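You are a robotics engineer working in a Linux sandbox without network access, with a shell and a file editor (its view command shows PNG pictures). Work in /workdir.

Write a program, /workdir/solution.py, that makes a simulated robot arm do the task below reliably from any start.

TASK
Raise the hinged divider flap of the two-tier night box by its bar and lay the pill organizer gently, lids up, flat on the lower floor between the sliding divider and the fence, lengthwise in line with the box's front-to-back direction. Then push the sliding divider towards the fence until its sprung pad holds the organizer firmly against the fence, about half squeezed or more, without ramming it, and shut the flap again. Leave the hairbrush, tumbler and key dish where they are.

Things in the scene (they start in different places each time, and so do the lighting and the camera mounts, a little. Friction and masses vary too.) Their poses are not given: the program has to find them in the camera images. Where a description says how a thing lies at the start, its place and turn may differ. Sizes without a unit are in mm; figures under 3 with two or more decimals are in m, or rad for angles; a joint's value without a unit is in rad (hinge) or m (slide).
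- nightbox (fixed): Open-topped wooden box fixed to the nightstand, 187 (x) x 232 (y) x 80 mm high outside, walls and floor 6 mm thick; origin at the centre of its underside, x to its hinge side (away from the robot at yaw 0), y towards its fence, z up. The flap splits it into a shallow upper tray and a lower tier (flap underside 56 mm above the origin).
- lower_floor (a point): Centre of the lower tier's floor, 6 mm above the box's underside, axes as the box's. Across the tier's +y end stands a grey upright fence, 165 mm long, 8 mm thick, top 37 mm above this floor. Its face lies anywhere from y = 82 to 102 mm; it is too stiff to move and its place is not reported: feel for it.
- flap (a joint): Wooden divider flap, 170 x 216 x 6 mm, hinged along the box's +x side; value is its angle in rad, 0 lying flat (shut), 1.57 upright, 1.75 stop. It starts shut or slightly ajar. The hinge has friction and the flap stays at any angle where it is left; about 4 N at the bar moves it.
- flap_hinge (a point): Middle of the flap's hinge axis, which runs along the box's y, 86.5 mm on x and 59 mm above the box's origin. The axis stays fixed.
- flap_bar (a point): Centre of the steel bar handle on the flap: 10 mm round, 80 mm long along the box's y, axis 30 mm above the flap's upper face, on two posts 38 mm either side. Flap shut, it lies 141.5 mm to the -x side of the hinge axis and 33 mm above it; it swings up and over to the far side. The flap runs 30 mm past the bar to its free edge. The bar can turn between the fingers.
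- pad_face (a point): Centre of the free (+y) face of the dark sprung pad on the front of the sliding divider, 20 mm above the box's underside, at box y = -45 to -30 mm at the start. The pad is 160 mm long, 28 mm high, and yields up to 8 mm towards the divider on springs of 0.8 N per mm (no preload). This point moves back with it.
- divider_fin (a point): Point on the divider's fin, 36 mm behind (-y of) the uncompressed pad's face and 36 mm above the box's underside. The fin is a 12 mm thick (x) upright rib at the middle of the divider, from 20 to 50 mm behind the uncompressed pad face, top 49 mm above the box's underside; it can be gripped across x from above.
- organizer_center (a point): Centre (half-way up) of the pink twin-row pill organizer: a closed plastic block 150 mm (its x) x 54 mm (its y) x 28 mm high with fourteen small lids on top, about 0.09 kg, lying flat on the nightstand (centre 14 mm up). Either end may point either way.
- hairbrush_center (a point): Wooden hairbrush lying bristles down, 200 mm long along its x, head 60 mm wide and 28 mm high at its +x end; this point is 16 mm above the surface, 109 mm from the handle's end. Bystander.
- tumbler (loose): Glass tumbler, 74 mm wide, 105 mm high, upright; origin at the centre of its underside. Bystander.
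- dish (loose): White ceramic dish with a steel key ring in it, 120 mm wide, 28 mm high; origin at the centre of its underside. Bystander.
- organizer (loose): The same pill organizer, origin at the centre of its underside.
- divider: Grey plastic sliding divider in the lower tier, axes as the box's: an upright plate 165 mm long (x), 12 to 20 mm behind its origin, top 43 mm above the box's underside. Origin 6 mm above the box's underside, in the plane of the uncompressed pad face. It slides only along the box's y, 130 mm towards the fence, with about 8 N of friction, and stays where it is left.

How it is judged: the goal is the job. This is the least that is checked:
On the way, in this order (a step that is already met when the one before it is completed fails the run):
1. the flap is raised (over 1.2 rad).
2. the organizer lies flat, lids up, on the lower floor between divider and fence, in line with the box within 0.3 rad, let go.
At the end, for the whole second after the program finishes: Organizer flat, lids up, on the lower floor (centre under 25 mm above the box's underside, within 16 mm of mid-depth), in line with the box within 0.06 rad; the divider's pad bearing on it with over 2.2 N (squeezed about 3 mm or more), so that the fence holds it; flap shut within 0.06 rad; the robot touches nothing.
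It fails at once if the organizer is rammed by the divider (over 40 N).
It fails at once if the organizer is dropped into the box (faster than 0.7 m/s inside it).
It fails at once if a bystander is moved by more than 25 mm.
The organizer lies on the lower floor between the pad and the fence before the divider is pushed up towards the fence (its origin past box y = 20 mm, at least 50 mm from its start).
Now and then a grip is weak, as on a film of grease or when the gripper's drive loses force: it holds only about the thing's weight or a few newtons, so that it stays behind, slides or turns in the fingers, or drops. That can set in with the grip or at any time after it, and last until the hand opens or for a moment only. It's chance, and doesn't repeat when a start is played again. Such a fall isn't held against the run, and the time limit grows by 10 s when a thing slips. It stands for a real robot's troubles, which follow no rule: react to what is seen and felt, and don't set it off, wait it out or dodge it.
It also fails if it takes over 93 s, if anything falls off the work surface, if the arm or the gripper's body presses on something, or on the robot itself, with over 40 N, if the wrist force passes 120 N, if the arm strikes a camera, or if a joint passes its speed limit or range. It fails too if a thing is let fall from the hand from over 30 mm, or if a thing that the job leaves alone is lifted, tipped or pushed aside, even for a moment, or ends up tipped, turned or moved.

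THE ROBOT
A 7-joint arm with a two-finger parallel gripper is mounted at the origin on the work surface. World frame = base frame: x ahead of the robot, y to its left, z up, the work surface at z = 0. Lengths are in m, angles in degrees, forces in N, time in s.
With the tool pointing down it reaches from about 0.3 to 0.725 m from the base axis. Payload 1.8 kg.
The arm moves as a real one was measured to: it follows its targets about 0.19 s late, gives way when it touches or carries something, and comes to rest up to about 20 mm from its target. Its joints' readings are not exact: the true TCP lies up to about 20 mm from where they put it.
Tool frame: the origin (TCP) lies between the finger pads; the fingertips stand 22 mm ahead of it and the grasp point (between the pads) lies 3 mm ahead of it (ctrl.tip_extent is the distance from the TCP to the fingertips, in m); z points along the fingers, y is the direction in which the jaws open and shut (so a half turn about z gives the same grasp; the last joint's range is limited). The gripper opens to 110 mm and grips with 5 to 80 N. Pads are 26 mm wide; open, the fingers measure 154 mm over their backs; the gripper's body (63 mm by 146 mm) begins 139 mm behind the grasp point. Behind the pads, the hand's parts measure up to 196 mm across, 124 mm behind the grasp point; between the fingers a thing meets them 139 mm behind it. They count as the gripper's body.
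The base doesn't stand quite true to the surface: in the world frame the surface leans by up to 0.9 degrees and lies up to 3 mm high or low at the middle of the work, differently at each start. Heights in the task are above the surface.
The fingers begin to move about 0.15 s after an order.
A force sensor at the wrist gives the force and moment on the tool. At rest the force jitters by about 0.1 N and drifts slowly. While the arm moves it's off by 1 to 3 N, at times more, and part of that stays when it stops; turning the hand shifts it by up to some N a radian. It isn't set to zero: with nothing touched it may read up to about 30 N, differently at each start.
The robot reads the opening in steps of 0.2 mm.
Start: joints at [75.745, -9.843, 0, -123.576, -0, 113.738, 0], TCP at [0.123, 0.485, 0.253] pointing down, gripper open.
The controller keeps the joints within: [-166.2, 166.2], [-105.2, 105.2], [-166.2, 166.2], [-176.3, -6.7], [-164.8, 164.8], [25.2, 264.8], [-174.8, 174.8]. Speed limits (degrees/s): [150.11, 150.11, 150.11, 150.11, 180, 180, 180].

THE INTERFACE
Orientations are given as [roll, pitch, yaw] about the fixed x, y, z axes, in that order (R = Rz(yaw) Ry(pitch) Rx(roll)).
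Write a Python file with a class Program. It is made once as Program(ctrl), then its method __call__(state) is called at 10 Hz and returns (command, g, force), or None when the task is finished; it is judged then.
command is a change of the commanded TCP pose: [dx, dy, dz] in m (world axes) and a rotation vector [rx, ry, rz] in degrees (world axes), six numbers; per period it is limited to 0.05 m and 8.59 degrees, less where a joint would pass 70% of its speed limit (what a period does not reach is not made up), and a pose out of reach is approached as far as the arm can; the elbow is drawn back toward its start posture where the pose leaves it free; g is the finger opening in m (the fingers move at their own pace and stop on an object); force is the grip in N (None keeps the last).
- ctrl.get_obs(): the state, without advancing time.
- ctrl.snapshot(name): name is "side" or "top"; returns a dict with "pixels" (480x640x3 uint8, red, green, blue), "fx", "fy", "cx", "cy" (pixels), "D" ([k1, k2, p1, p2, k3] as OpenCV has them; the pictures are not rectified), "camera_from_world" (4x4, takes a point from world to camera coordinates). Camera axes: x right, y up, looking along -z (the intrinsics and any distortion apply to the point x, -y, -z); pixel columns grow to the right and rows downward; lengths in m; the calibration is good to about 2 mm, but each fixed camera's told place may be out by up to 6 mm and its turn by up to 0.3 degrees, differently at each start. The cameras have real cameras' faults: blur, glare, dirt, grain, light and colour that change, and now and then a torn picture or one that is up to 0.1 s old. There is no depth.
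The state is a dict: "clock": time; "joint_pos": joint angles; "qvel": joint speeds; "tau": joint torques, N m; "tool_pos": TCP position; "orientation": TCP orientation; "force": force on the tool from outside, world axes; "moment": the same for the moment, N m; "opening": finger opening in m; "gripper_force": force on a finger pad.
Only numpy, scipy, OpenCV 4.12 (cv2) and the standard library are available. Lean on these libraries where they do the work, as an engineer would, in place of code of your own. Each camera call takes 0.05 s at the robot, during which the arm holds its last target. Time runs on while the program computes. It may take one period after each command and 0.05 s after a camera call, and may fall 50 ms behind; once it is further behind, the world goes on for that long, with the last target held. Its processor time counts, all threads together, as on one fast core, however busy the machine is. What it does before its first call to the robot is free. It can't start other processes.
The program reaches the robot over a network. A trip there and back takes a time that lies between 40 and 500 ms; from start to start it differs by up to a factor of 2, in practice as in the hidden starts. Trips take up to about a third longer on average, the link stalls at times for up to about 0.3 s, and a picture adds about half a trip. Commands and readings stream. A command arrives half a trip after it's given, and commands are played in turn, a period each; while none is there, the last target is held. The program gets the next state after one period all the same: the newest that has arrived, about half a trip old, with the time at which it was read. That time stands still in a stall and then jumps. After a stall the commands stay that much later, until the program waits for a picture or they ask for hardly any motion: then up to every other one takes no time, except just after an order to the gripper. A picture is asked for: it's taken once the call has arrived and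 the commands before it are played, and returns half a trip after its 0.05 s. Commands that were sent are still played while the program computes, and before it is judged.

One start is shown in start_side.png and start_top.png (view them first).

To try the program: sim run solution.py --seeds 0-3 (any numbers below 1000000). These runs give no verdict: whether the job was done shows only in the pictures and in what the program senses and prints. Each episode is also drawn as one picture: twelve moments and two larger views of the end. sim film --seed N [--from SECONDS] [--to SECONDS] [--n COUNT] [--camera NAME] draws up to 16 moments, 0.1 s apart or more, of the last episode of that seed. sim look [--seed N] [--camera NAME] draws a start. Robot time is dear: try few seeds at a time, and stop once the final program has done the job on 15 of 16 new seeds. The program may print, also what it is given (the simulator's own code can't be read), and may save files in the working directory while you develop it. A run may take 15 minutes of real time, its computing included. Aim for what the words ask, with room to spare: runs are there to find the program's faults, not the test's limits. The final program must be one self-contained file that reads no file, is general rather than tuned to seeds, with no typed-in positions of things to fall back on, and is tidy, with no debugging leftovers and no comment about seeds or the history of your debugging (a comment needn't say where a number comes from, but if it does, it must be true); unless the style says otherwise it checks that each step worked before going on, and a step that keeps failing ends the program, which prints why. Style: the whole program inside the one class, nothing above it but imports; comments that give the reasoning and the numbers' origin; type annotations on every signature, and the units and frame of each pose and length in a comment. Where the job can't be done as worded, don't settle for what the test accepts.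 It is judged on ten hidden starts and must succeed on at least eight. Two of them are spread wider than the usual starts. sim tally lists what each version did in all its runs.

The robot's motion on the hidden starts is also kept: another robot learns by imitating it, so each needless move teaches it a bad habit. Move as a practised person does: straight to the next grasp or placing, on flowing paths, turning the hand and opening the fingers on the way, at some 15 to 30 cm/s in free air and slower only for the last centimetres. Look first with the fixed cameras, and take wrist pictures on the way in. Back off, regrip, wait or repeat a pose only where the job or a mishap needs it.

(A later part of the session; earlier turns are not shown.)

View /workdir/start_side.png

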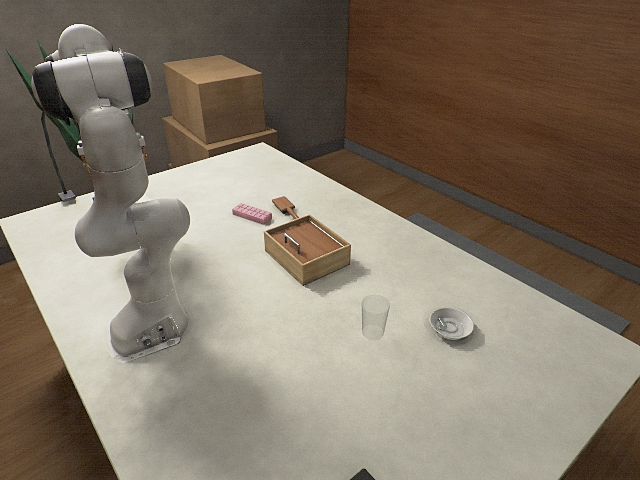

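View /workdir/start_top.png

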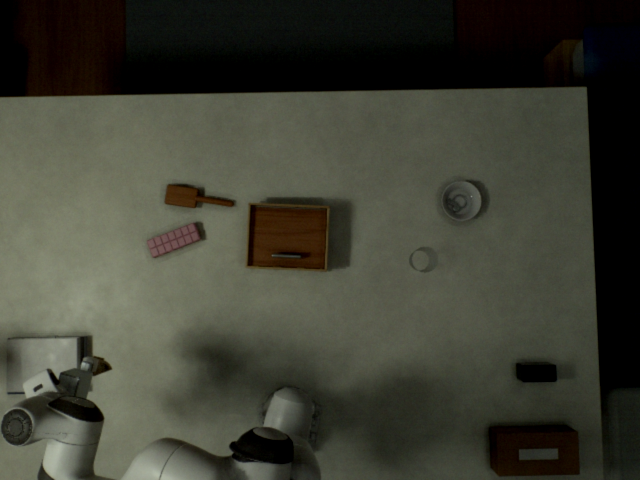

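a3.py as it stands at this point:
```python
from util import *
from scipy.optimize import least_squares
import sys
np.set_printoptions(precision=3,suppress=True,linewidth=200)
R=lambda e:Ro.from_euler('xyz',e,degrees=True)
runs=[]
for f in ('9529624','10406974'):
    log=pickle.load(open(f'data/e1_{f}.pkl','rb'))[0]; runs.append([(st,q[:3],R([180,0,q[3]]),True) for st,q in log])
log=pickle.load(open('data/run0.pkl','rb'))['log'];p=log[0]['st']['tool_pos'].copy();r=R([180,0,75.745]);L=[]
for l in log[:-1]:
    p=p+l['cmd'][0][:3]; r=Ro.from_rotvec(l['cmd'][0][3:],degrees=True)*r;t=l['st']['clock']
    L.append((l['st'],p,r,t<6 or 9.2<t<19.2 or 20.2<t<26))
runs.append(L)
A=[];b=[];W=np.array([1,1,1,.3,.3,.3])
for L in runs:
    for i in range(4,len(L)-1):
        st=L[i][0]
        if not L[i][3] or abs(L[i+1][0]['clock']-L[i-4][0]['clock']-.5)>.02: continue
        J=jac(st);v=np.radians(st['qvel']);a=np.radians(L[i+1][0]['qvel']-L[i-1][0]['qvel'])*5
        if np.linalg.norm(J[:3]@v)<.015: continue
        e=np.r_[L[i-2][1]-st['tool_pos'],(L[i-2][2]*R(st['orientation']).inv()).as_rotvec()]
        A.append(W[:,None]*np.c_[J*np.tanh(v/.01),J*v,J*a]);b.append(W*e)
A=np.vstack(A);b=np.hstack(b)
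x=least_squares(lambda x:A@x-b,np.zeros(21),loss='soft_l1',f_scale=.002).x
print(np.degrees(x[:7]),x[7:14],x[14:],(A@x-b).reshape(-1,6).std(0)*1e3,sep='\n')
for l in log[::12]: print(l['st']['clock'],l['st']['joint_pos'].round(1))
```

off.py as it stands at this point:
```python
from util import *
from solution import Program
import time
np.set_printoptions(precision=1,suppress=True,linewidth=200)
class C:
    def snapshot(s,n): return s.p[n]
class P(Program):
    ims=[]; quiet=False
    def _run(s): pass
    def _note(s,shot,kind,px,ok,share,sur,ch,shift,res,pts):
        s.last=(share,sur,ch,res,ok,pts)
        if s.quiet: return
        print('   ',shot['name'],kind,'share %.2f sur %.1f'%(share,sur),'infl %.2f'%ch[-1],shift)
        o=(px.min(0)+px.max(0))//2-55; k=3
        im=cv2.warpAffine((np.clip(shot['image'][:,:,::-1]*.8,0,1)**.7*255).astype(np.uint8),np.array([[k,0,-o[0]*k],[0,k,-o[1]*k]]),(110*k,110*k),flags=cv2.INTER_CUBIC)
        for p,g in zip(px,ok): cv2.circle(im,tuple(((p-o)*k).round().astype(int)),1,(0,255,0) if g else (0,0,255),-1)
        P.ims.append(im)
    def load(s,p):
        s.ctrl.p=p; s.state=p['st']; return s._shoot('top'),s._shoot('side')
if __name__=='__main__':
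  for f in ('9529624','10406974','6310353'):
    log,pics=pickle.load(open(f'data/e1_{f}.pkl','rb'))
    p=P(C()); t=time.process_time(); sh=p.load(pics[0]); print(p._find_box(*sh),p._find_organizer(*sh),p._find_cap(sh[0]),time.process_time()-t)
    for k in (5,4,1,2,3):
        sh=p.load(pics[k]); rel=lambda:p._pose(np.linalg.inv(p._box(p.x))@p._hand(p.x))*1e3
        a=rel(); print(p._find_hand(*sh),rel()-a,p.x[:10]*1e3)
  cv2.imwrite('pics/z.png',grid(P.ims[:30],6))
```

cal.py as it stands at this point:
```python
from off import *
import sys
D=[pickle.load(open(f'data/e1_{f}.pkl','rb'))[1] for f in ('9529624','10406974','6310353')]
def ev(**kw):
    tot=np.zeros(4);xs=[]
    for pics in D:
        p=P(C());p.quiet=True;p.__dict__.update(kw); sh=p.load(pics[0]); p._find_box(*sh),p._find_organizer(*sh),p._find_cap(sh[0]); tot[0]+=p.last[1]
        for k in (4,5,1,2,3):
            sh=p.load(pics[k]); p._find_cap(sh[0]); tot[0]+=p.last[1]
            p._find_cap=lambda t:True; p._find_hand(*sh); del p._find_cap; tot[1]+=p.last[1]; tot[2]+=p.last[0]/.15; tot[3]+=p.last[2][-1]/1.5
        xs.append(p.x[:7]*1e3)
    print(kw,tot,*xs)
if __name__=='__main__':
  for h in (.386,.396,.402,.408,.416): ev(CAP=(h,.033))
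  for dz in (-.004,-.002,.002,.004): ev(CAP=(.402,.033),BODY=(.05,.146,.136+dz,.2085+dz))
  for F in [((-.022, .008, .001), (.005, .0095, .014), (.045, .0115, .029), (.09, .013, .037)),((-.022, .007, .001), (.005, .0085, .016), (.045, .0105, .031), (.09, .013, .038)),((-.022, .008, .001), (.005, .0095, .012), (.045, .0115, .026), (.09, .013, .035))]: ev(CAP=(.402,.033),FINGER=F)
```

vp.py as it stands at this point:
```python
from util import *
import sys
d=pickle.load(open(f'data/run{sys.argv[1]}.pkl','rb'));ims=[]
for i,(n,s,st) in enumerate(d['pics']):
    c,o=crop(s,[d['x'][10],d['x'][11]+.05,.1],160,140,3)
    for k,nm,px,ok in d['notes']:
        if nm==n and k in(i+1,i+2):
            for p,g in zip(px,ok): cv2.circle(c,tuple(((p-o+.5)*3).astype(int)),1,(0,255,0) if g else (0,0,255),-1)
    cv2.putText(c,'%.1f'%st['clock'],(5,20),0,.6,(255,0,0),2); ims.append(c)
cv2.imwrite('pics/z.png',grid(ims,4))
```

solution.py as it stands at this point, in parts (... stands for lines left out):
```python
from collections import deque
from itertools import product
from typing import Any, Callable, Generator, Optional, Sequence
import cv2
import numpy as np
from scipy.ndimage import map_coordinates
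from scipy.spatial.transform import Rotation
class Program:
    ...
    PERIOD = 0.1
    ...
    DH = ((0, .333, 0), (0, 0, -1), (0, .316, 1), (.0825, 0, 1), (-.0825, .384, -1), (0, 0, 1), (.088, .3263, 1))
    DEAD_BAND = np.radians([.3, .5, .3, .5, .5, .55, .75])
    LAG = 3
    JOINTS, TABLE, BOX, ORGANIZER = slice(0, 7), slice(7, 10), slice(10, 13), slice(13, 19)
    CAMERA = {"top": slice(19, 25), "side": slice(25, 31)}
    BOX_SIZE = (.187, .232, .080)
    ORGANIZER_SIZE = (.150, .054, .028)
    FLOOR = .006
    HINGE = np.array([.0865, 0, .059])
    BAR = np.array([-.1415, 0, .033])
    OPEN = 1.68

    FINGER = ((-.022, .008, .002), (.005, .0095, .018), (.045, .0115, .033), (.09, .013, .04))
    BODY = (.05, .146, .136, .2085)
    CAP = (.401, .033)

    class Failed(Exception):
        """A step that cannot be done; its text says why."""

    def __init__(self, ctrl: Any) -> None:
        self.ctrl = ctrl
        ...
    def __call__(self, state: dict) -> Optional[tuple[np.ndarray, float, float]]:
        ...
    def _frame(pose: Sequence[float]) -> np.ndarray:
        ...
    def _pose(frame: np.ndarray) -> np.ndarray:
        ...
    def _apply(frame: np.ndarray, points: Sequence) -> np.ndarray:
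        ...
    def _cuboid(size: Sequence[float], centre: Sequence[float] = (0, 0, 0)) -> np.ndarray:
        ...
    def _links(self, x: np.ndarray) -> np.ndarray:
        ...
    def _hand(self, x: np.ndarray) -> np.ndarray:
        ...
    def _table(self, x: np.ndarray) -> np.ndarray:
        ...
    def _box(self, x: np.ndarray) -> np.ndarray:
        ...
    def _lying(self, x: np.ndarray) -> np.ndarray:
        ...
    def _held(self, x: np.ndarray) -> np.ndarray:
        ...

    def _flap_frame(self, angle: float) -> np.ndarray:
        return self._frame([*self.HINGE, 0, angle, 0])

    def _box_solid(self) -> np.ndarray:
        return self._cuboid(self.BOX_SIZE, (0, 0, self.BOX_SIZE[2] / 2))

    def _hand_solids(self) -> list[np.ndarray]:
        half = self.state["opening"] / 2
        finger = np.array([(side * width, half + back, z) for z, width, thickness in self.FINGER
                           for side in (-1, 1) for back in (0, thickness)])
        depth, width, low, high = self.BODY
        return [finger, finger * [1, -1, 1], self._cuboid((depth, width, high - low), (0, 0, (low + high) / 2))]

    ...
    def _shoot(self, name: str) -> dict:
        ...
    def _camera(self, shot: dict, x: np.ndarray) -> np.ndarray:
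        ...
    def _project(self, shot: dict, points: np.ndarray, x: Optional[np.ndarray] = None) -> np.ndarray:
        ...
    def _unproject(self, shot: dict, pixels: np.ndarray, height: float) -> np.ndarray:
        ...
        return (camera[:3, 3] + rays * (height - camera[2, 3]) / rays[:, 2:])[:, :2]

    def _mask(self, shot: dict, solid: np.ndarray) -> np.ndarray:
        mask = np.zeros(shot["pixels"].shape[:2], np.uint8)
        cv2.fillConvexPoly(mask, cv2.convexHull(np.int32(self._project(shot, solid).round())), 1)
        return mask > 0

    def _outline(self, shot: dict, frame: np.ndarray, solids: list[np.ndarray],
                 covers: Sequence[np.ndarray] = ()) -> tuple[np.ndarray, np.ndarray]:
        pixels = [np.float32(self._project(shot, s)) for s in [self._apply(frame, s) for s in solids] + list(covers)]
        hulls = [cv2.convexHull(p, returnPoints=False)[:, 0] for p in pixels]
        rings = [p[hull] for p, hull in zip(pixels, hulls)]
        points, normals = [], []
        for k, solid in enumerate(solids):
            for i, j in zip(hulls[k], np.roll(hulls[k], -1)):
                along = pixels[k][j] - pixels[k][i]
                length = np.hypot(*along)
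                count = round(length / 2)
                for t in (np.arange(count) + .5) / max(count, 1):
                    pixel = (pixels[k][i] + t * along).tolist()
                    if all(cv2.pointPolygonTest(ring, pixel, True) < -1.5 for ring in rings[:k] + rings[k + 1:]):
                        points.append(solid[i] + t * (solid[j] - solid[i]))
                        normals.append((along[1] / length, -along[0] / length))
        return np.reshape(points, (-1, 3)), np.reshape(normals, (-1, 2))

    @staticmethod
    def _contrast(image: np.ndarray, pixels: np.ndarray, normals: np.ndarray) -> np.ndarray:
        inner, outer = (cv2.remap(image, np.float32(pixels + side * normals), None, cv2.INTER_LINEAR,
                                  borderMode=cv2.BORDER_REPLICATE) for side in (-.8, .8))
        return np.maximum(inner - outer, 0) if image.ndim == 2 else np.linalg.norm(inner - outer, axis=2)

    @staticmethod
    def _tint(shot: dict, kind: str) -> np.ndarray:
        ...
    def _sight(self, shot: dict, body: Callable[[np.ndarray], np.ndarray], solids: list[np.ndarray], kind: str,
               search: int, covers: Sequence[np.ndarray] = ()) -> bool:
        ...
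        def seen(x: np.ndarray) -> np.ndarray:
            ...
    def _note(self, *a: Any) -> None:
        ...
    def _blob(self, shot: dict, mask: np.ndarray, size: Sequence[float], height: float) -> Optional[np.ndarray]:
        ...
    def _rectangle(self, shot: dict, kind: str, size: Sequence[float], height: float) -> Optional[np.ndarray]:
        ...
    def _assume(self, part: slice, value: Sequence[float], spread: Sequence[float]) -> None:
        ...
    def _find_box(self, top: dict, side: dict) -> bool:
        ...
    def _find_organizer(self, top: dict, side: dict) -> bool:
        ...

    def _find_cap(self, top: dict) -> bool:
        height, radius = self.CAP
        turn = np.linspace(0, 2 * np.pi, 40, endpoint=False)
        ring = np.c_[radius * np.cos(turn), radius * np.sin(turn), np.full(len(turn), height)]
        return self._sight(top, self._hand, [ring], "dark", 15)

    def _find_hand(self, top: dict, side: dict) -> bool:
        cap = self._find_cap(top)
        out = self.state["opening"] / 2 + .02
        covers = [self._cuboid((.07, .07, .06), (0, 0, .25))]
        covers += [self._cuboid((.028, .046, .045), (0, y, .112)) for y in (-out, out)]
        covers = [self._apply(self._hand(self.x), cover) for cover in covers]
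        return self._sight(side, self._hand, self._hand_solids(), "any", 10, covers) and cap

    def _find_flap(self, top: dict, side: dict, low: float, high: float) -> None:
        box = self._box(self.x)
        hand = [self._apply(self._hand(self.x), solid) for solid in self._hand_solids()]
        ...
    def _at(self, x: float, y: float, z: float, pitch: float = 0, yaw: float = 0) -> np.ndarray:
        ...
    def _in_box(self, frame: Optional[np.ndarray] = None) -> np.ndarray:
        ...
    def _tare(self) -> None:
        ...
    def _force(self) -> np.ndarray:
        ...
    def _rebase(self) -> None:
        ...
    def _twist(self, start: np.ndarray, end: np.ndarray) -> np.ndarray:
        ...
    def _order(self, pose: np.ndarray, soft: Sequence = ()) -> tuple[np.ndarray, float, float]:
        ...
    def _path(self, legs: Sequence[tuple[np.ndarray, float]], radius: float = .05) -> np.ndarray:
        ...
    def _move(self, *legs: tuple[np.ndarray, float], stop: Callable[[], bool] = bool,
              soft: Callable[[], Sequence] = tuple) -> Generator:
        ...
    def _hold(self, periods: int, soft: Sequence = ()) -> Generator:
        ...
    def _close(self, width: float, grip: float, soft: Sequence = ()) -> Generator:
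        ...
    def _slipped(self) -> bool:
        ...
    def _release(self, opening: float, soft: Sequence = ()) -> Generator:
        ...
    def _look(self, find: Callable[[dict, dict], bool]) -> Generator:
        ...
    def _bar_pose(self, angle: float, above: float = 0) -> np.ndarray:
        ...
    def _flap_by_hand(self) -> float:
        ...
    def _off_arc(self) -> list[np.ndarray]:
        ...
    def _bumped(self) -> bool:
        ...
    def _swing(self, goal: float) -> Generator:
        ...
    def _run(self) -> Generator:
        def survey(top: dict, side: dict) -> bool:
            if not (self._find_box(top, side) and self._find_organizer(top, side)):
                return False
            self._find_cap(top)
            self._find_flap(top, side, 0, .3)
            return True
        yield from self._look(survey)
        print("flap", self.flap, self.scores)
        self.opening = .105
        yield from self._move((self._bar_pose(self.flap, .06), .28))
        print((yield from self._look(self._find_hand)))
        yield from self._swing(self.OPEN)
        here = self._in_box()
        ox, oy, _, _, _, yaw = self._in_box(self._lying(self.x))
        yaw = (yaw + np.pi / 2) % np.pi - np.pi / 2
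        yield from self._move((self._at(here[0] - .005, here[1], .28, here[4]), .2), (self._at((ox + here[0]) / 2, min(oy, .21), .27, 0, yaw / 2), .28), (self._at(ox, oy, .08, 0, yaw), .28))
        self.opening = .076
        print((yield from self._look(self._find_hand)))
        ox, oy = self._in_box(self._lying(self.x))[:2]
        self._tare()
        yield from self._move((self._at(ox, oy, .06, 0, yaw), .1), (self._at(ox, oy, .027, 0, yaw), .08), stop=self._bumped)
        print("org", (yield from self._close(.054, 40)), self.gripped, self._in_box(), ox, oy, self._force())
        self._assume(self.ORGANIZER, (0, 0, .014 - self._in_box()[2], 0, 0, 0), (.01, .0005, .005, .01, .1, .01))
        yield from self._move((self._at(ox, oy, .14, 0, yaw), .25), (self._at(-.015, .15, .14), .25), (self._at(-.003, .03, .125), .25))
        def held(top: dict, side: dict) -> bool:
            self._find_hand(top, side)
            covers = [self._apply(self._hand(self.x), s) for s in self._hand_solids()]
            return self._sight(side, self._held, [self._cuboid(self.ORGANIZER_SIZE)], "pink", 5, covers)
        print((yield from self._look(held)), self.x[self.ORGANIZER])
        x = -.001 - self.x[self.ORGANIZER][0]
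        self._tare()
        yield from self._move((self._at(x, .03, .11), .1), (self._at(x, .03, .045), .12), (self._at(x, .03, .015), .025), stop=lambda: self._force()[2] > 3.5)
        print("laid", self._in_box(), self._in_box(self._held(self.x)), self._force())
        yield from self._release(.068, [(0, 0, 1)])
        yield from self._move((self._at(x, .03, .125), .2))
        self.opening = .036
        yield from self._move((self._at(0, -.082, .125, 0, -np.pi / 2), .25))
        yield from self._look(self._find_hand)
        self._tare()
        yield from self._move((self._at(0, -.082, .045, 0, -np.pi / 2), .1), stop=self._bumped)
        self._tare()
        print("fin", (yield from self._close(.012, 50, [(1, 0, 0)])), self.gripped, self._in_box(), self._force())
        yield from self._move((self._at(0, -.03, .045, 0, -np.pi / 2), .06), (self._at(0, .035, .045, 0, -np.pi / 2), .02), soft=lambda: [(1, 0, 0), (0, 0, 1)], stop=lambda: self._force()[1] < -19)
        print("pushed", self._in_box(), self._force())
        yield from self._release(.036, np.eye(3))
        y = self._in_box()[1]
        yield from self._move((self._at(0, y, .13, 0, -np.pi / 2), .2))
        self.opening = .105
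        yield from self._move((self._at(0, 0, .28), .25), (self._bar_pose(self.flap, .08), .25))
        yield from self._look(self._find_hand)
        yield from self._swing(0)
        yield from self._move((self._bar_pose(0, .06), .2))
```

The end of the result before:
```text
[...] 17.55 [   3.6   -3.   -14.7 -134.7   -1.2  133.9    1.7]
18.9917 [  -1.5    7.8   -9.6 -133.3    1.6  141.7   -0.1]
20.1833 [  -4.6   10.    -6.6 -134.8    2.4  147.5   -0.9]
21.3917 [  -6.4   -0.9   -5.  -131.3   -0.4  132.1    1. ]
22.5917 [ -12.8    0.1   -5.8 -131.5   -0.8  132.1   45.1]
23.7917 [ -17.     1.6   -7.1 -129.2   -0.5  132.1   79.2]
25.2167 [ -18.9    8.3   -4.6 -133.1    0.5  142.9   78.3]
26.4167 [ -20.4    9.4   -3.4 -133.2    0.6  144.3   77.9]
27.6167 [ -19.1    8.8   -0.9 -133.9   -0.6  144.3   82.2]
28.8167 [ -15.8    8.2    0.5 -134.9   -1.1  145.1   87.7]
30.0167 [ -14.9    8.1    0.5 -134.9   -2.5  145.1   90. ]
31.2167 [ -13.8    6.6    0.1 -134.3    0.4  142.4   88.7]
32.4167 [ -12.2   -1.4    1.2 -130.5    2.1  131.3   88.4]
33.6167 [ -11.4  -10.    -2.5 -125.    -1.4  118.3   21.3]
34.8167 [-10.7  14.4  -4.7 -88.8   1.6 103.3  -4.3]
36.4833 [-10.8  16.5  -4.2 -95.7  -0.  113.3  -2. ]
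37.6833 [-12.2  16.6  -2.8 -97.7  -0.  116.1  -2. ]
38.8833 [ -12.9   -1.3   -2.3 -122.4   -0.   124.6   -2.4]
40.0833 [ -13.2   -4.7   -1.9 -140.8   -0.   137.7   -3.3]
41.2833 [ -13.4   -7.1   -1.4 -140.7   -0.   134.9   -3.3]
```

```bash
cd /workdir; sed -i '/^A=\[\];b=/,$d' a3.py; cat >> a3.py <<'E'
W=np.array([1,1,1,.3,.3,.3]);S=[]
for L in runs:
    for i in range(4,len(L)-1):
        st=L[i][0]
        if not L[i][3] or abs(L[i+1][0]['clock']-L[i-4][0]['clock']-.5)>.02: continue
        J=jac(st);v=np.radians(st['qvel']);a=np.radians(L[i+1][0]['qvel']-L[i-1][0]['qvel'])*5
        if np.linalg.norm(J[:3]@v)<.015: continue
        e=np.r_[L[i-2][1]-st['tool_pos'],(L[i-2][2]*R(st['orientation']).inv()).as_rotvec()]
        S.append((J,v,a,e,st['tau']))
for kx,kr in ((0,0),(100,4),(200,8),(400,15),(750,15),(400,5),(400,40)):
    A=[];b=[]
    for J,v,a,e,tau in S:
        C=J@np.linalg.inv(np.diag([40,30,50,25,35,25,10])+J.T@np.diag([kx]*3+[kr]*3)@J)
        A.append(W[:,None]*np.c_[C*np.tanh(v/.01),C*v,C*a,J@v,C@J[2]]);b.append(W*e)
    A=np.vstack(A);b=np.hstack(b)
    x=least_squares(lambda x:A@x-b,np.zeros(23),loss='soft_l1',f_scale=.002).x
    print(kx,kr,x[:7],x[7:14],x[14:],(A@x-b).reshape(-1,6).std(0)*1e3,sep='\n  ')
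E
python3 a3.py
```

```text
0
  0
  [ 0.08   0.136 -0.022  0.057  0.718  0.18   0.221]
  [ -9.884  -5.279 -11.673  -4.466 -10.888  -3.935  -2.345]
  [0.296 0.39  0.394 0.229 0.094 0.202 0.025 0.369 0.162]
  [4.141 2.456 3.299 2.489 2.746 3.247]
100
  4
  [0.401 0.542 0.294 0.538 0.799 0.455 0.348]
  [2.04  3.272 3.196 3.939 0.674 1.808 0.645]
  [0.845 0.636 0.923 0.624 0.074 0.084 0.033 0.087 0.769]
  [2.503 2.565 2.292 2.117 2.145 3.392]
200
  8
  [0.331 0.785 0.178 0.845 0.952 0.597 0.445]
  [ 0.407  1.903  0.119  2.935 -1.073  0.649  0.283]
  [ 1.133  0.685  1.514  0.713  0.148 -0.038  0.041  0.118  1.366]
  [2.596 2.866 2.536 2.053 2.098 3.279]
400
  15
  [0.243 1.126 0.03  1.058 1.167 0.766 0.601]
  [-1.129  0.96  -2.189  2.284 -3.071 -0.245  0.044]
  [ 1.536  0.861  2.285  0.724  0.331 -0.213  0.055  0.133  2.385]
  [2.882 3.264 2.652 2.095 2.421 3.039]
750
  15
  [0.093 1.463 0.001 0.975 1.175 0.822 0.587]
  [-1.347  0.268 -3.359  1.26  -4.089 -0.347 -0.062]
  [ 1.412  1.061  2.46   0.355  0.463 -0.308  0.048  0.139  3.784]
  [3.788 3.679 2.725 2.105 2.709 2.932]
400
  5
  [ 0.022  1.068 -0.119  1.026  0.819  0.573  0.353]
  [ 0.507  0.418 -0.149  2.673 -1.358  0.101  0.066]
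  [ 1.085  0.853  1.559  0.724  0.294 -0.276  0.031  0.132  2.182]
  [3.219 3.28  2.574 2.091 2.561 3.172]
400
  40
  [0.316 1.21  0.132 0.989 1.737 1.178 1.07 ]
  [-3.254  1.629 -5.846  1.606 -6.475 -1.186 -0.04 ]
  [ 2.278  0.862  2.804  0.691  0.051 -0.011  0.099  0.136  2.818]
  [2.604 3.597 2.965 2.365 2.262 2.897]
```

```bash
cd /workdir; sed -i '/^for kx,kr/,$d' a3.py; cat >> a3.py <<'E'
J,v,a,e,_=map(np.array,zip(*S));Jt=J.transpose(0,2,1)
mv=lambda A,x:np.einsum('nij,nj->ni',A,x)
for useD,useA in((0,0),(1,0),(1,1)):
  def res(x):
    C=J@np.linalg.inv(np.diag(np.array([40,30,50,25,35,25,10])*np.exp(x[:7]))+Jt@np.diag(np.exp([x[7]]*3+[x[8]]*3))@J)
    return np.r_[((mv(C,x[9:16]*np.tanh(v/.01)+useD*x[16:23]*v+useA*x[23:30]*a)+x[30]*mv(J,v)+x[31]*mv(J,a)-e)*W).ravel(),x[:7]*.01,x[16:30]*.002]
  x=least_squares(res,np.r_[np.zeros(7),4.6,1.4,[.5]*7,np.zeros(14),.15,0],loss='soft_l1',f_scale=.003).x
  print(np.exp(x[:7])*[40,30,50,25,35,25,10],np.exp(x[7:9]),x[9:16],x[16:23],x[23:],res(x)[:-21].reshape(-1,6).std(0)*1e3,sep='\n  ')
q0=np.array([75.745,-9.843,0,-123.576,0,113.738,0]);o=[]
for l in log:
    n=np.linalg.svd(jac(l['st']))[2][-1];o.append((n@(q0-l['st']['joint_pos']),n@l['st']['qvel']))
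o=np.array(o);print(np.polyfit(*o.T,1),np.corrcoef(o.T));print(o[::25])
E
python3 a3.py
```

```text
[204.001   5.208 239.36    1.36   41.814  29.748   0.389]
  [117.213   1.1  ]
  [ 0.205  0.299 -0.821  0.212  0.921  0.79   0.033]
  [ 0.  0. -0.  0.  0. -0.  0.]
  [-0.     0.     0.     0.    -0.    -0.    -0.     0.134  0.009]
  [2.927 2.76  2.308 2.207 2.084 3.236]
[186.09    4.226 147.409   8.825  33.063  29.443   0.188]
  [95.425  0.629]
  [ 0.753  0.254 -0.108  0.222  0.924  0.733  0.017]
  [-0.714 -0.2   -0.646  1.272 -2.203  0.72   0.007]
  [ 0.     0.     0.    -0.    -0.     0.     0.     0.126  0.008]
  [2.468 2.61  2.225 2.248 2.066 3.313]
[53.348  6.357 27.142  4.617 84.145 18.856  9.164]
  [42.85  0.15]
  [0.29  0.21  0.093 0.12  1.632 0.429 0.216]
  [4.364 0.48  2.321 1.248 1.72  1.335 0.643]
  [-0.798  0.045 -0.382 -0.047 -1.421 -0.232 -0.14   0.064  0.017]
  [2.175 2.265 2.23  2.242 1.93  3.247]
[-0.011 -1.552] [[ 1.    -0.134]
 [-0.134  1.   ]]
[[  0.     -0.019]
 [  6.224 -12.1  ]
 [ 40.039  -8.033]
 [ 52.772  -3.425]
 [-53.309  -2.627]
 [-28.102  -6.017]
 [-28.791   1.852]
 [ 44.985  -5.268]
 [ 53.745  -2.297]
 [-61.598   0.454]
 [ 74.241  -1.249]
 [ 74.747   0.182]
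 [ 70.943   0.514]
 [ 58.333  -0.79 ]
 [ 51.939  -1.719]
 [ 61.496  -0.5  ]
 [ 61.436  -0.036]]
```

```bash
cd /workdir; cat >> a3.py <<'E'
for kx,kr in((60,3),(100,4),(150,5),(150,10)):
    C=J@np.linalg.inv(np.diag([40,30,50,25,35,25,10])+Jt@np.diag([kx]*3+[kr]*3)@J)
    res=lambda x:((mv(C,x[:7]*np.tanh(v/.01))+x[7]*mv(J,v)+x[8]*mv(J,a)-e)*W).ravel()
    x=least_squares(res,np.zeros(9),loss='soft_l1',f_scale=.003).x;print('FR',kx,kr,x,res(x).reshape(-1,6).std(0)*1e3)
E
python3 a3.py | grep FR; cat > st.py <<'E'
from off import *
for i in range(12):
    d=pickle.load(open(f'data/s{i}.pkl','rb'))
    for k in range(3):
        p=P(C());p.quiet=True;sh=p.load(dict(top=d['top'][k],side=d['side'][k],st=d['st']))
        ok=p._find_box(*sh),p._find_organizer(*sh),p._find_cap(sh[0]);p._find_flap(*sh,0,.3)
        o=p._in_box(p._lying(p.x));t=sh[0]
        m=(p._tint(t,'wood')/(t['image'].mean(2)+.15)>.4)&t['area']&~p._mask(t,p._apply(p._lying(p.x),p._cuboid((.17,.07,.03))))
        w=p._unproject(t,np.argwhere(m)[:,::-1],.028);w=p._apply(np.linalg.inv(p._frame(p.x[p.ORGANIZER])),np.c_[w,w[:,0]*0])
        gap=np.hypot(*np.maximum(abs(w[:,:2])-[.075,.027],0).T).min()
        print(i,ok,p.x[p.BOX]*[1e3,1e3,57.3],o[[0,1,5]]*[1e3,1e3,57.3],'r %.2f flap %.2f gap %.0f'%(np.hypot(*p.x[13:15]),p.flap,gap*1e3),(p.scores*100).astype(int) if k==0 else '')
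E
python3 st.py
```

```text
FR 60 3 [-0.023  0.713 -0.192  0.542  0.604  0.64   0.309  0.136  0.008] [4.281 2.849 3.219 2.459 2.375 3.385]
FR 100 4 [ 0.014  0.921 -0.185  0.762  0.661  0.685  0.35   0.133  0.008] [3.77  2.841 3.182 2.345 2.192 3.492]
FR 150 5 [ 0.057  1.077 -0.184  0.975  0.704  0.708  0.385  0.132  0.009] [3.505 2.878 2.924 2.237 2.086 3.551]
FR 150 10 [-0.023  1.157 -0.309  0.904  0.819  0.729  0.503  0.133  0.009] [3.316 3.017 3.134 2.346 2.115 3.414]
0 (True, True, True) [ 489.  -130.3  -14. ] [ 44.5 462.7  75.4] r 0.71 flap 0.02 gap 116 [49 53 51 40 31 38 32 21 21 20 20 19 18 23 24]
0 (True, True, True) [ 489.  -130.4  -14.1] [ 44.4 462.8  75.5] r 0.71 flap 0.02 gap 116 
0 (True, True, True) [ 489.  -130.3  -14.1] [ 44.4 462.8  75.5] r 0.71 flap 0.02 gap 116 
1 (True, True, True) [555.8  46.9  12.9] [ 30.9 268.  -88.4] r 0.61 flap 0.02 gap 45 [34 40 37 27 27 27 21 21 18 13 14 18 19 14 16]
1 (True, True, True) [555.8  46.9  12.8] [ 30.8 268.  -88.4] r 0.61 flap 0.02 gap 45 
1 (True, True, True) [555.8  47.   12.8] [ 30.7 268.  -88.4] r 0.61 flap 0.02 gap 45 
2 (True, True, True) [ 552.8 -143.   -11.9] [-98.9 280.5 -29.2] r 0.54 flap 0.08 gap 44 [42 28 40 48 49 42 21 34 31 21 16 18 18 21 22]
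2 (True, True, True) [ 552.6 -143.2  -11.9] [-98.6 280.2 -29.1] r 0.54 flap 0.08 gap 44 
2 (True, True, True) [ 552.5 -143.1  -11.9] [-98.5 280.4 -29.1] r 0.54 flap 0.08 gap 44 
3 (True, True, True) [561.6 -77.4   2.3] [-47.6 333.6  37.2] r 0.56 flap 0.14 gap 12 [24 27 35 44 34 38 46 49 36 28 36 26 17 20 20]
3 (True, True, True) [561.4 -77.6   2.3] [-47.6 333.9  37.3] r 0.56 flap 0.14 gap 12 
3 (True, True, True) [561.5 -77.5   2.3] [-47.7 333.6  37.3] r 0.56 flap 0.14 gap 12 
4 (True, True, True) [ 595.9 -105.2  -12.1] [-74.6 268.   92.1] r 0.60 flap 0.12 gap 15 [25 32 41 43 26 43 52 50 41 30 39 32 24 25 24]
4 (True, True, True) [ 595.8 -105.4  -12.1] [-74.6 268.5  92.1] r 0.60 flap 0.12 gap 15 
4 (True, True, True) [ 595.8 -105.4  -12.1] [-74.7 268.   92.2] r 0.60 flap 0.12 gap 15 
5 (True, True, True) [ 474.6 -112.9   -6.3] [ 20.1 227.7 -43.5] r 0.53 flap 0.00 gap 44 [49 48 39 28 32 35 28 18 16 17 15 15 15 22 26]
5 (True, True, True) [ 474.5 -113.    -6.3] [ 20.  227.6 -43.6] r 0.53 flap 0.00 gap 44 
5 (True, True, True) [ 474.6 -112.9   -6.3] [ 20.  227.7 -43.4] r 0.53 flap 0.00 gap 44 
6 (True, True, True) [ 490.3 -134.8   -3.6] [-139.2  357.8  -58.1] r 0.44 flap 0.02 gap 154 [45 46 39 19 32 27 17 16 15 13 11 14 16 13 16]
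6 (True, True, True) [ 490.3 -134.8   -3.6] [-139.1  357.8  -58.1] r 0.44 flap 0.02 gap 154 
6 (True, True, True) [ 490.3 -134.6   -3.5] [-138.9  357.7  -58.2] r 0.44 flap 0.02 gap 153 
7 (True, True, True) [464.2 -90.7  -7.8] [108.4 344.1  19.9] r 0.66 flap 0.02 gap 66 [39 46 44 36 21 31 26 17 15 13 13 15 14 17 18]
7 (True, True, True) [464.2 -90.8  -7.8] [108.4 344.1  20. ] r 0.66 flap 0.02 gap 66 
7 (True, True, True) [464.2 -90.7  -7.7] [108.5 344.1  20. ] r 0.66 flap 0.02 gap 66 
8 (True, True, True) [ 453.  -142.4    8.1] [ 80.7 348.2 -67.3] r 0.53 flap 0.04 gap 13 [40 43 45 40 20 33 26 17 14 13 11 10 16 15 14]
8 (True, True, True) [ 453.  -142.3    8.1] [ 80.7 348.  -67.3] r 0.53 flap 0.04 gap 14 
8 (True, True, True) [ 453.1 -142.2    8.1] [ 80.6 348.  -67.4] r 0.53 flap 0.04 gap 14 
9 (True, True, True) [ 574.5 -125.     7.8] [ 14.9 292.4  38.6] r 0.57 flap 0.06 gap 50 [27 26 39 42 30 42 42 40 23 29 24 17 17 14 13]
9 (True, True, True) [ 574.4 -124.9    7.9] [ 15.1 292.4  38.4] r 0.57 flap 0.06 gap 47 
9 (True, True, True) [ 574.4 -125.     7.8] [ 15.  292.5  38.5] r 0.57 flap 0.06 gap 50 
10 (True, True, True) [494.6 -36.6 -10.1] [  7.9 358.3  -6.1] r 0.65 flap 0.12 gap 51 [35 43 46 35 42 51 54 48 28 37 34 26 25 23 20]
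10 (True, True, True) [494.9 -36.2 -10.1] [  7.9 358.3  -6.1] r 0.65 flap 0.12 gap 52 
10 (True, True, True) [494.7 -36.6 -10.1] [  7.7 358.3  -6. ] r 0.65 flap 0.12 gap 51 
11 (True, True, True) [ 451.  -197.5  -13.5] [-21.5 382.5  64.1] r 0.55 flap 0.04 gap 57 [33 41 46 44 34 18 29 26 18 14 11 13 13 14 17]
11 (True, True, True) [ 451.1 -197.3  -13.5] [-21.7 382.4  64.1] r 0.55 flap 0.04 gap 55 
11 (True, True, False) [ 449.8 -198.5  -13.5] [-21.5 382.4  64.1] r 0.55 flap 0.04 gap 55
```

```bash
cd /workdir; python3 - <<'E'
import re
s=open('solution.py').read()
def sub(name,new):
    global s
    m=re.search(r'    def %s\(.*?(?=\n\n    (def |@|# ---)|\Z)'%name,s,re.S); s=s[:m.start()]+new.strip('\n')+s[m.end():]
s=s.replace('''    FINGER = ((-.022, .008, .002), (.005, .0095, .018), (.045, .0115, .033), (.09, .013, .04))
    BODY = (.05, .146, .136, .2085)
''','''    FINGER = ((-.022, .008, .002), (.005, .0095, .018), (.045, .0115, .033), (.097, .013, .04))
    HOLDER = ((.03, .034, .025), (0, .026, .11))
    BODY = (.05, .146, .136, .207)
''')
sub('_hand_solids','''
    def _hand_solids(self, shot: dict) -> list[np.ndarray]:
        finger = np.array([(side * width, back, z) for z, width, thickness in self.FINGER
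                           for side in (-1, 1) for back in (0, thickness)])
        depth, width, low, high = self.BODY
        near = np.sign(self._eye(shot, self._hand(self.x))[1])
        return [self._cuboid((depth, width, 0), (0, 0, high)),
                self._cuboid((depth, width, high - low), (0, 0, (low + high) / 2)),
                *((part + (0, self.state["opening"] / 2, 0)) * (1, side, 1)
                  for side in (near, -near) for part in (self._cuboid(*self.HOLDER), finger))]

    def _eye(self, shot: dict, frame: np.ndarray) -> np.ndarray:
        return np.linalg.inv(self._camera(shot, self.x) @ frame)[:3, 3]

    def _hand_cover(self, shot: dict) -> list[np.ndarray]:
        return [self._apply(self._hand(self.x), solid) for solid in self._hand_solids(shot)[1:]]

    def _wall_cover(self, shot: dict) -> list[np.ndarray]:
        box, solid = self._box(self.x), self._box_solid()
        eye = self._eye(shot, box)
        return [self._apply(box, solid[solid[:, k] * eye[k] > 0]) for k in (0, 1)]
''')
sub('_outline','''
    def _outline(self, shot: dict, frame: np.ndarray, solids: list[np.ndarray],
                 covers: Sequence[np.ndarray] = ()) -> tuple[np.ndarray, np.ndarray]:
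        rings = [cv2.convexHull(np.float32(self._project(shot, cover))) for cover in covers]
        points, normals = [], []
        for solid in solids:
            pixels = np.float32(self._project(shot, self._apply(frame, solid)))
            hull = cv2.convexHull(pixels, returnPoints=False)[:, 0]
            for i, j in zip(hull, np.roll(hull, -1)):
                along = pixels[j] - pixels[i]
                length = np.hypot(*along)
                count = round(length / 2)
                for t in (np.arange(count) + .5) / max(count, 1):
                    pixel = (pixels[i] + t * along).tolist()
                    if all(cv2.pointPolygonTest(ring, pixel, True) < -1 for ring in rings):
                        points.append(solid[i] + t * (solid[j] - solid[i]))
                        normals.append((along[1] / length, -along[0] / length))
            rings.append(pixels[hull])
        return np.reshape(points, (-1, 3)), np.reshape(normals, (-1, 2))
''')
sub('_find_hand','''
    def _find_hand(self, top: dict, side: dict) -> bool:
        cap = self._find_cap(top)
        wrist = self._apply(self._hand(self.x), self._cuboid((.07, .07, .06), (0, 0, .25)))
        return self._sight(side, self._hand, self._hand_solids(side), "any", 10, [wrist]) and cap
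''')
sub('_find_flap','''
    def _find_flap(self, shots: Sequence[dict], low: float, high: float) -> None:
        leaf = [self._cuboid((.17, .216, .006), (-.0865, 0, 0))]
        handle = [self._cuboid((.008, .08, .008), self.BAR)]
        handle += [self._cuboid((.006, .006, .03), self.BAR + (0, y, -.015)) for y in (-.038, .038)]
        angles = np.arange(max(low, 0), min(high, 1.76), .02)
        scores = np.zeros(len(angles))
        for shot in shots:
            image, covers = self._tint(shot, "any"), self._hand_cover(shot) + self._wall_cover(shot)
            for k, angle in enumerate(angles):
                frame = self._box(self.x) @ self._flap_frame(angle)
                solids = handle + leaf if self._eye(shot, frame)[2] > 0 else leaf + handle
                points, normals = self._outline(shot, frame, handle if high < .35 else solids, covers)
                if len(points):
                    pixels = self._project(shot, self._apply(frame, points))
                    scores[k] += np.sqrt(self._contrast(image, pixels[None], normals)).sum() / (len(points) + 5)
        self.scores = scores
        self.flap = float(angles[scores.argmax()])
''')
open('solution.py','w').write(s)
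E
cat > st2.py <<'E'
from cal import *
ev()
for H in [((.03, .034, .025), (0, .026, .106)),((.03, .034, .025), (0, .026, .102)),((.03, .03, .025), (0, .028, .106)),((.034, .034, .025), (0, .026, .106))]: ev(HOLDER=H)
ims=[]
def draw(p,sh,fr,sol,cov=()):
    pts,n=p._outline(sh,fr,sol,cov); px=p._project(sh,p._apply(fr,pts));kk=4
    o=(px.min(0)+px.max(0))//2-40
    im=cv2.warpAffine((np.clip(sh['image'][:,:,::-1]*.8,0,1)**.7*255).astype(np.uint8),np.array([[kk,0,-o[0]*kk],[0,kk,-o[1]*kk]]),(80*kk,80*kk),flags=cv2.INTER_CUBIC)
    for q in px: cv2.circle(im,tuple(((q-o)*kk).round().astype(int)),1,(0,255,0),-1)
    ims.append(im)
for i in range(12):
    d=pickle.load(open(f'data/s{i}.pkl','rb'))
    p=P(C());p.quiet=True;sh=p.load(dict(top=d['top'][0],side=d['side'][0],st=d['st']))
    p._find_box(*sh);p._find_flap(sh,0,2);f2=p.flap;p._find_flap(sh[1:],0,2);f3=p.flap;p._find_flap(sh,0,.3);print(i,p.flap,f2,f3,(p.scores*100).astype(int))
    draw(p,sh[1],p._box(p.x)@p._flap_frame(p.flap),[p._cuboid((.008,.08,.008),p.BAR)])
for pics in D:
    p=P(C());p.quiet=True; sh=p.load(pics[0]); p._find_box(*sh),p._find_cap(sh[0])
    for k in (5,4,1,2):
        sh=p.load(pics[k]);p._find_hand(*sh);draw(p,sh[1],p._hand(p.x),p._hand_solids(sh[1]))
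cv2.imwrite('pics/z.png',grid(ims,6))
E
python3 st2.py
```

View /workdir/pics/z.png

```text
{} [36.  42.  69.4 -2.3] [  1.4  11.7  -2.5  -4.4  12.9 -26.6  11.2] [  3.8   4.1  -1.5  -7.6  17.4 -24.8  15.1] [  1.9   5.2  -0.6  -4.5  14.8 -29.8  14.8]
{'HOLDER': ((0.03, 0.034, 0.025), (0, 0.026, 0.106))} [36.6 37.9 67.6 -2.4] [  1.9  11.6  -2.8  -3.8  13.4 -26.3  11.2] [  3.4   4.4  -1.   -7.3  18.6 -22.8  14.6] [  2.4   5.3  -1.3  -3.6  14.3 -30.4  13.1]
{'HOLDER': ((0.03, 0.034, 0.025), (0, 0.026, 0.102))} [36.5 41.8 63.1 -2.2] [  1.9  11.5  -2.7  -4.1  13.  -26.7  11. ] [  3.2   3.8  -0.6  -7.9  19.9 -22.6  15.5] [  2.3   4.1  -1.   -4.3  13.8 -31.   14.5]
{'HOLDER': ((0.03, 0.03, 0.025), (0, 0.028, 0.106))} [36.3 37.8 69.5 -2.2] [  2.2  11.7  -2.8  -3.9  14.  -26.2   9.5] [  3.7   4.6  -1.1  -7.2  18.9 -22.9  13.6] [  2.6   5.2  -1.3  -3.7  14.8 -30.3  11.8]
{'HOLDER': ((0.034, 0.034, 0.025), (0, 0.026, 0.106))} [36.6 40.5 63.2 -2.5] [  1.9  11.7  -2.8  -3.9  13.5 -26.1  10.9] [  3.6   3.6  -1.2  -7.6  17.6 -24.5  16.6] [  2.6   5.3  -1.5  -3.7  13.9 -30.6  13.1]
0 0.02 0.02 0.1 [75 78 75 65 56 54 48 45 46 45 43 41 40 41 39]
1 0.04 0.04 0.02 [78 93 98 94 91 84 71 55 45 50 53 53 51 42 35]
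2 0.06 0.06 0.06 [73 75 87 94 91 82 64 61 61 61 58 57 52 47 44]
3 0.12 0.12 0.12 [53 48 57 71 74 79 84 81 67 52 54 55 49 49 47]
4 0.12 0.12 0.12 [50 50 65 76 75 86 90 83 70 57 70 69 61 57 49]
5 0.02 0.02 0.02 [85 88 85 75 72 67 55 53 51 50 45 40 39 42 42]
6 0.02 0.02 0.02 [91 92 85 68 66 53 49 53 55 53 48 47 45 41 39]
7 0.02 0.02 0.12 [80 86 83 74 59 55 52 55 57 56 56 52 46 43 41]
8 0.02 0.02 0.12 [95 95 93 84 68 65 50 54 55 54 53 50 47 43 40]
9 0.1 0.06 0.06 [46 49 64 73 70 77 74 68 52 49 52 47 46 41 37]
10 0.1 0.1 0.1 [49 61 69 67 77 84 82 75 57 58 62 62 61 58 53]
11 0.04 0.04 0.12 [65 71 73 69 60 47 47 42 41 40 39 37 33 32 31]
```

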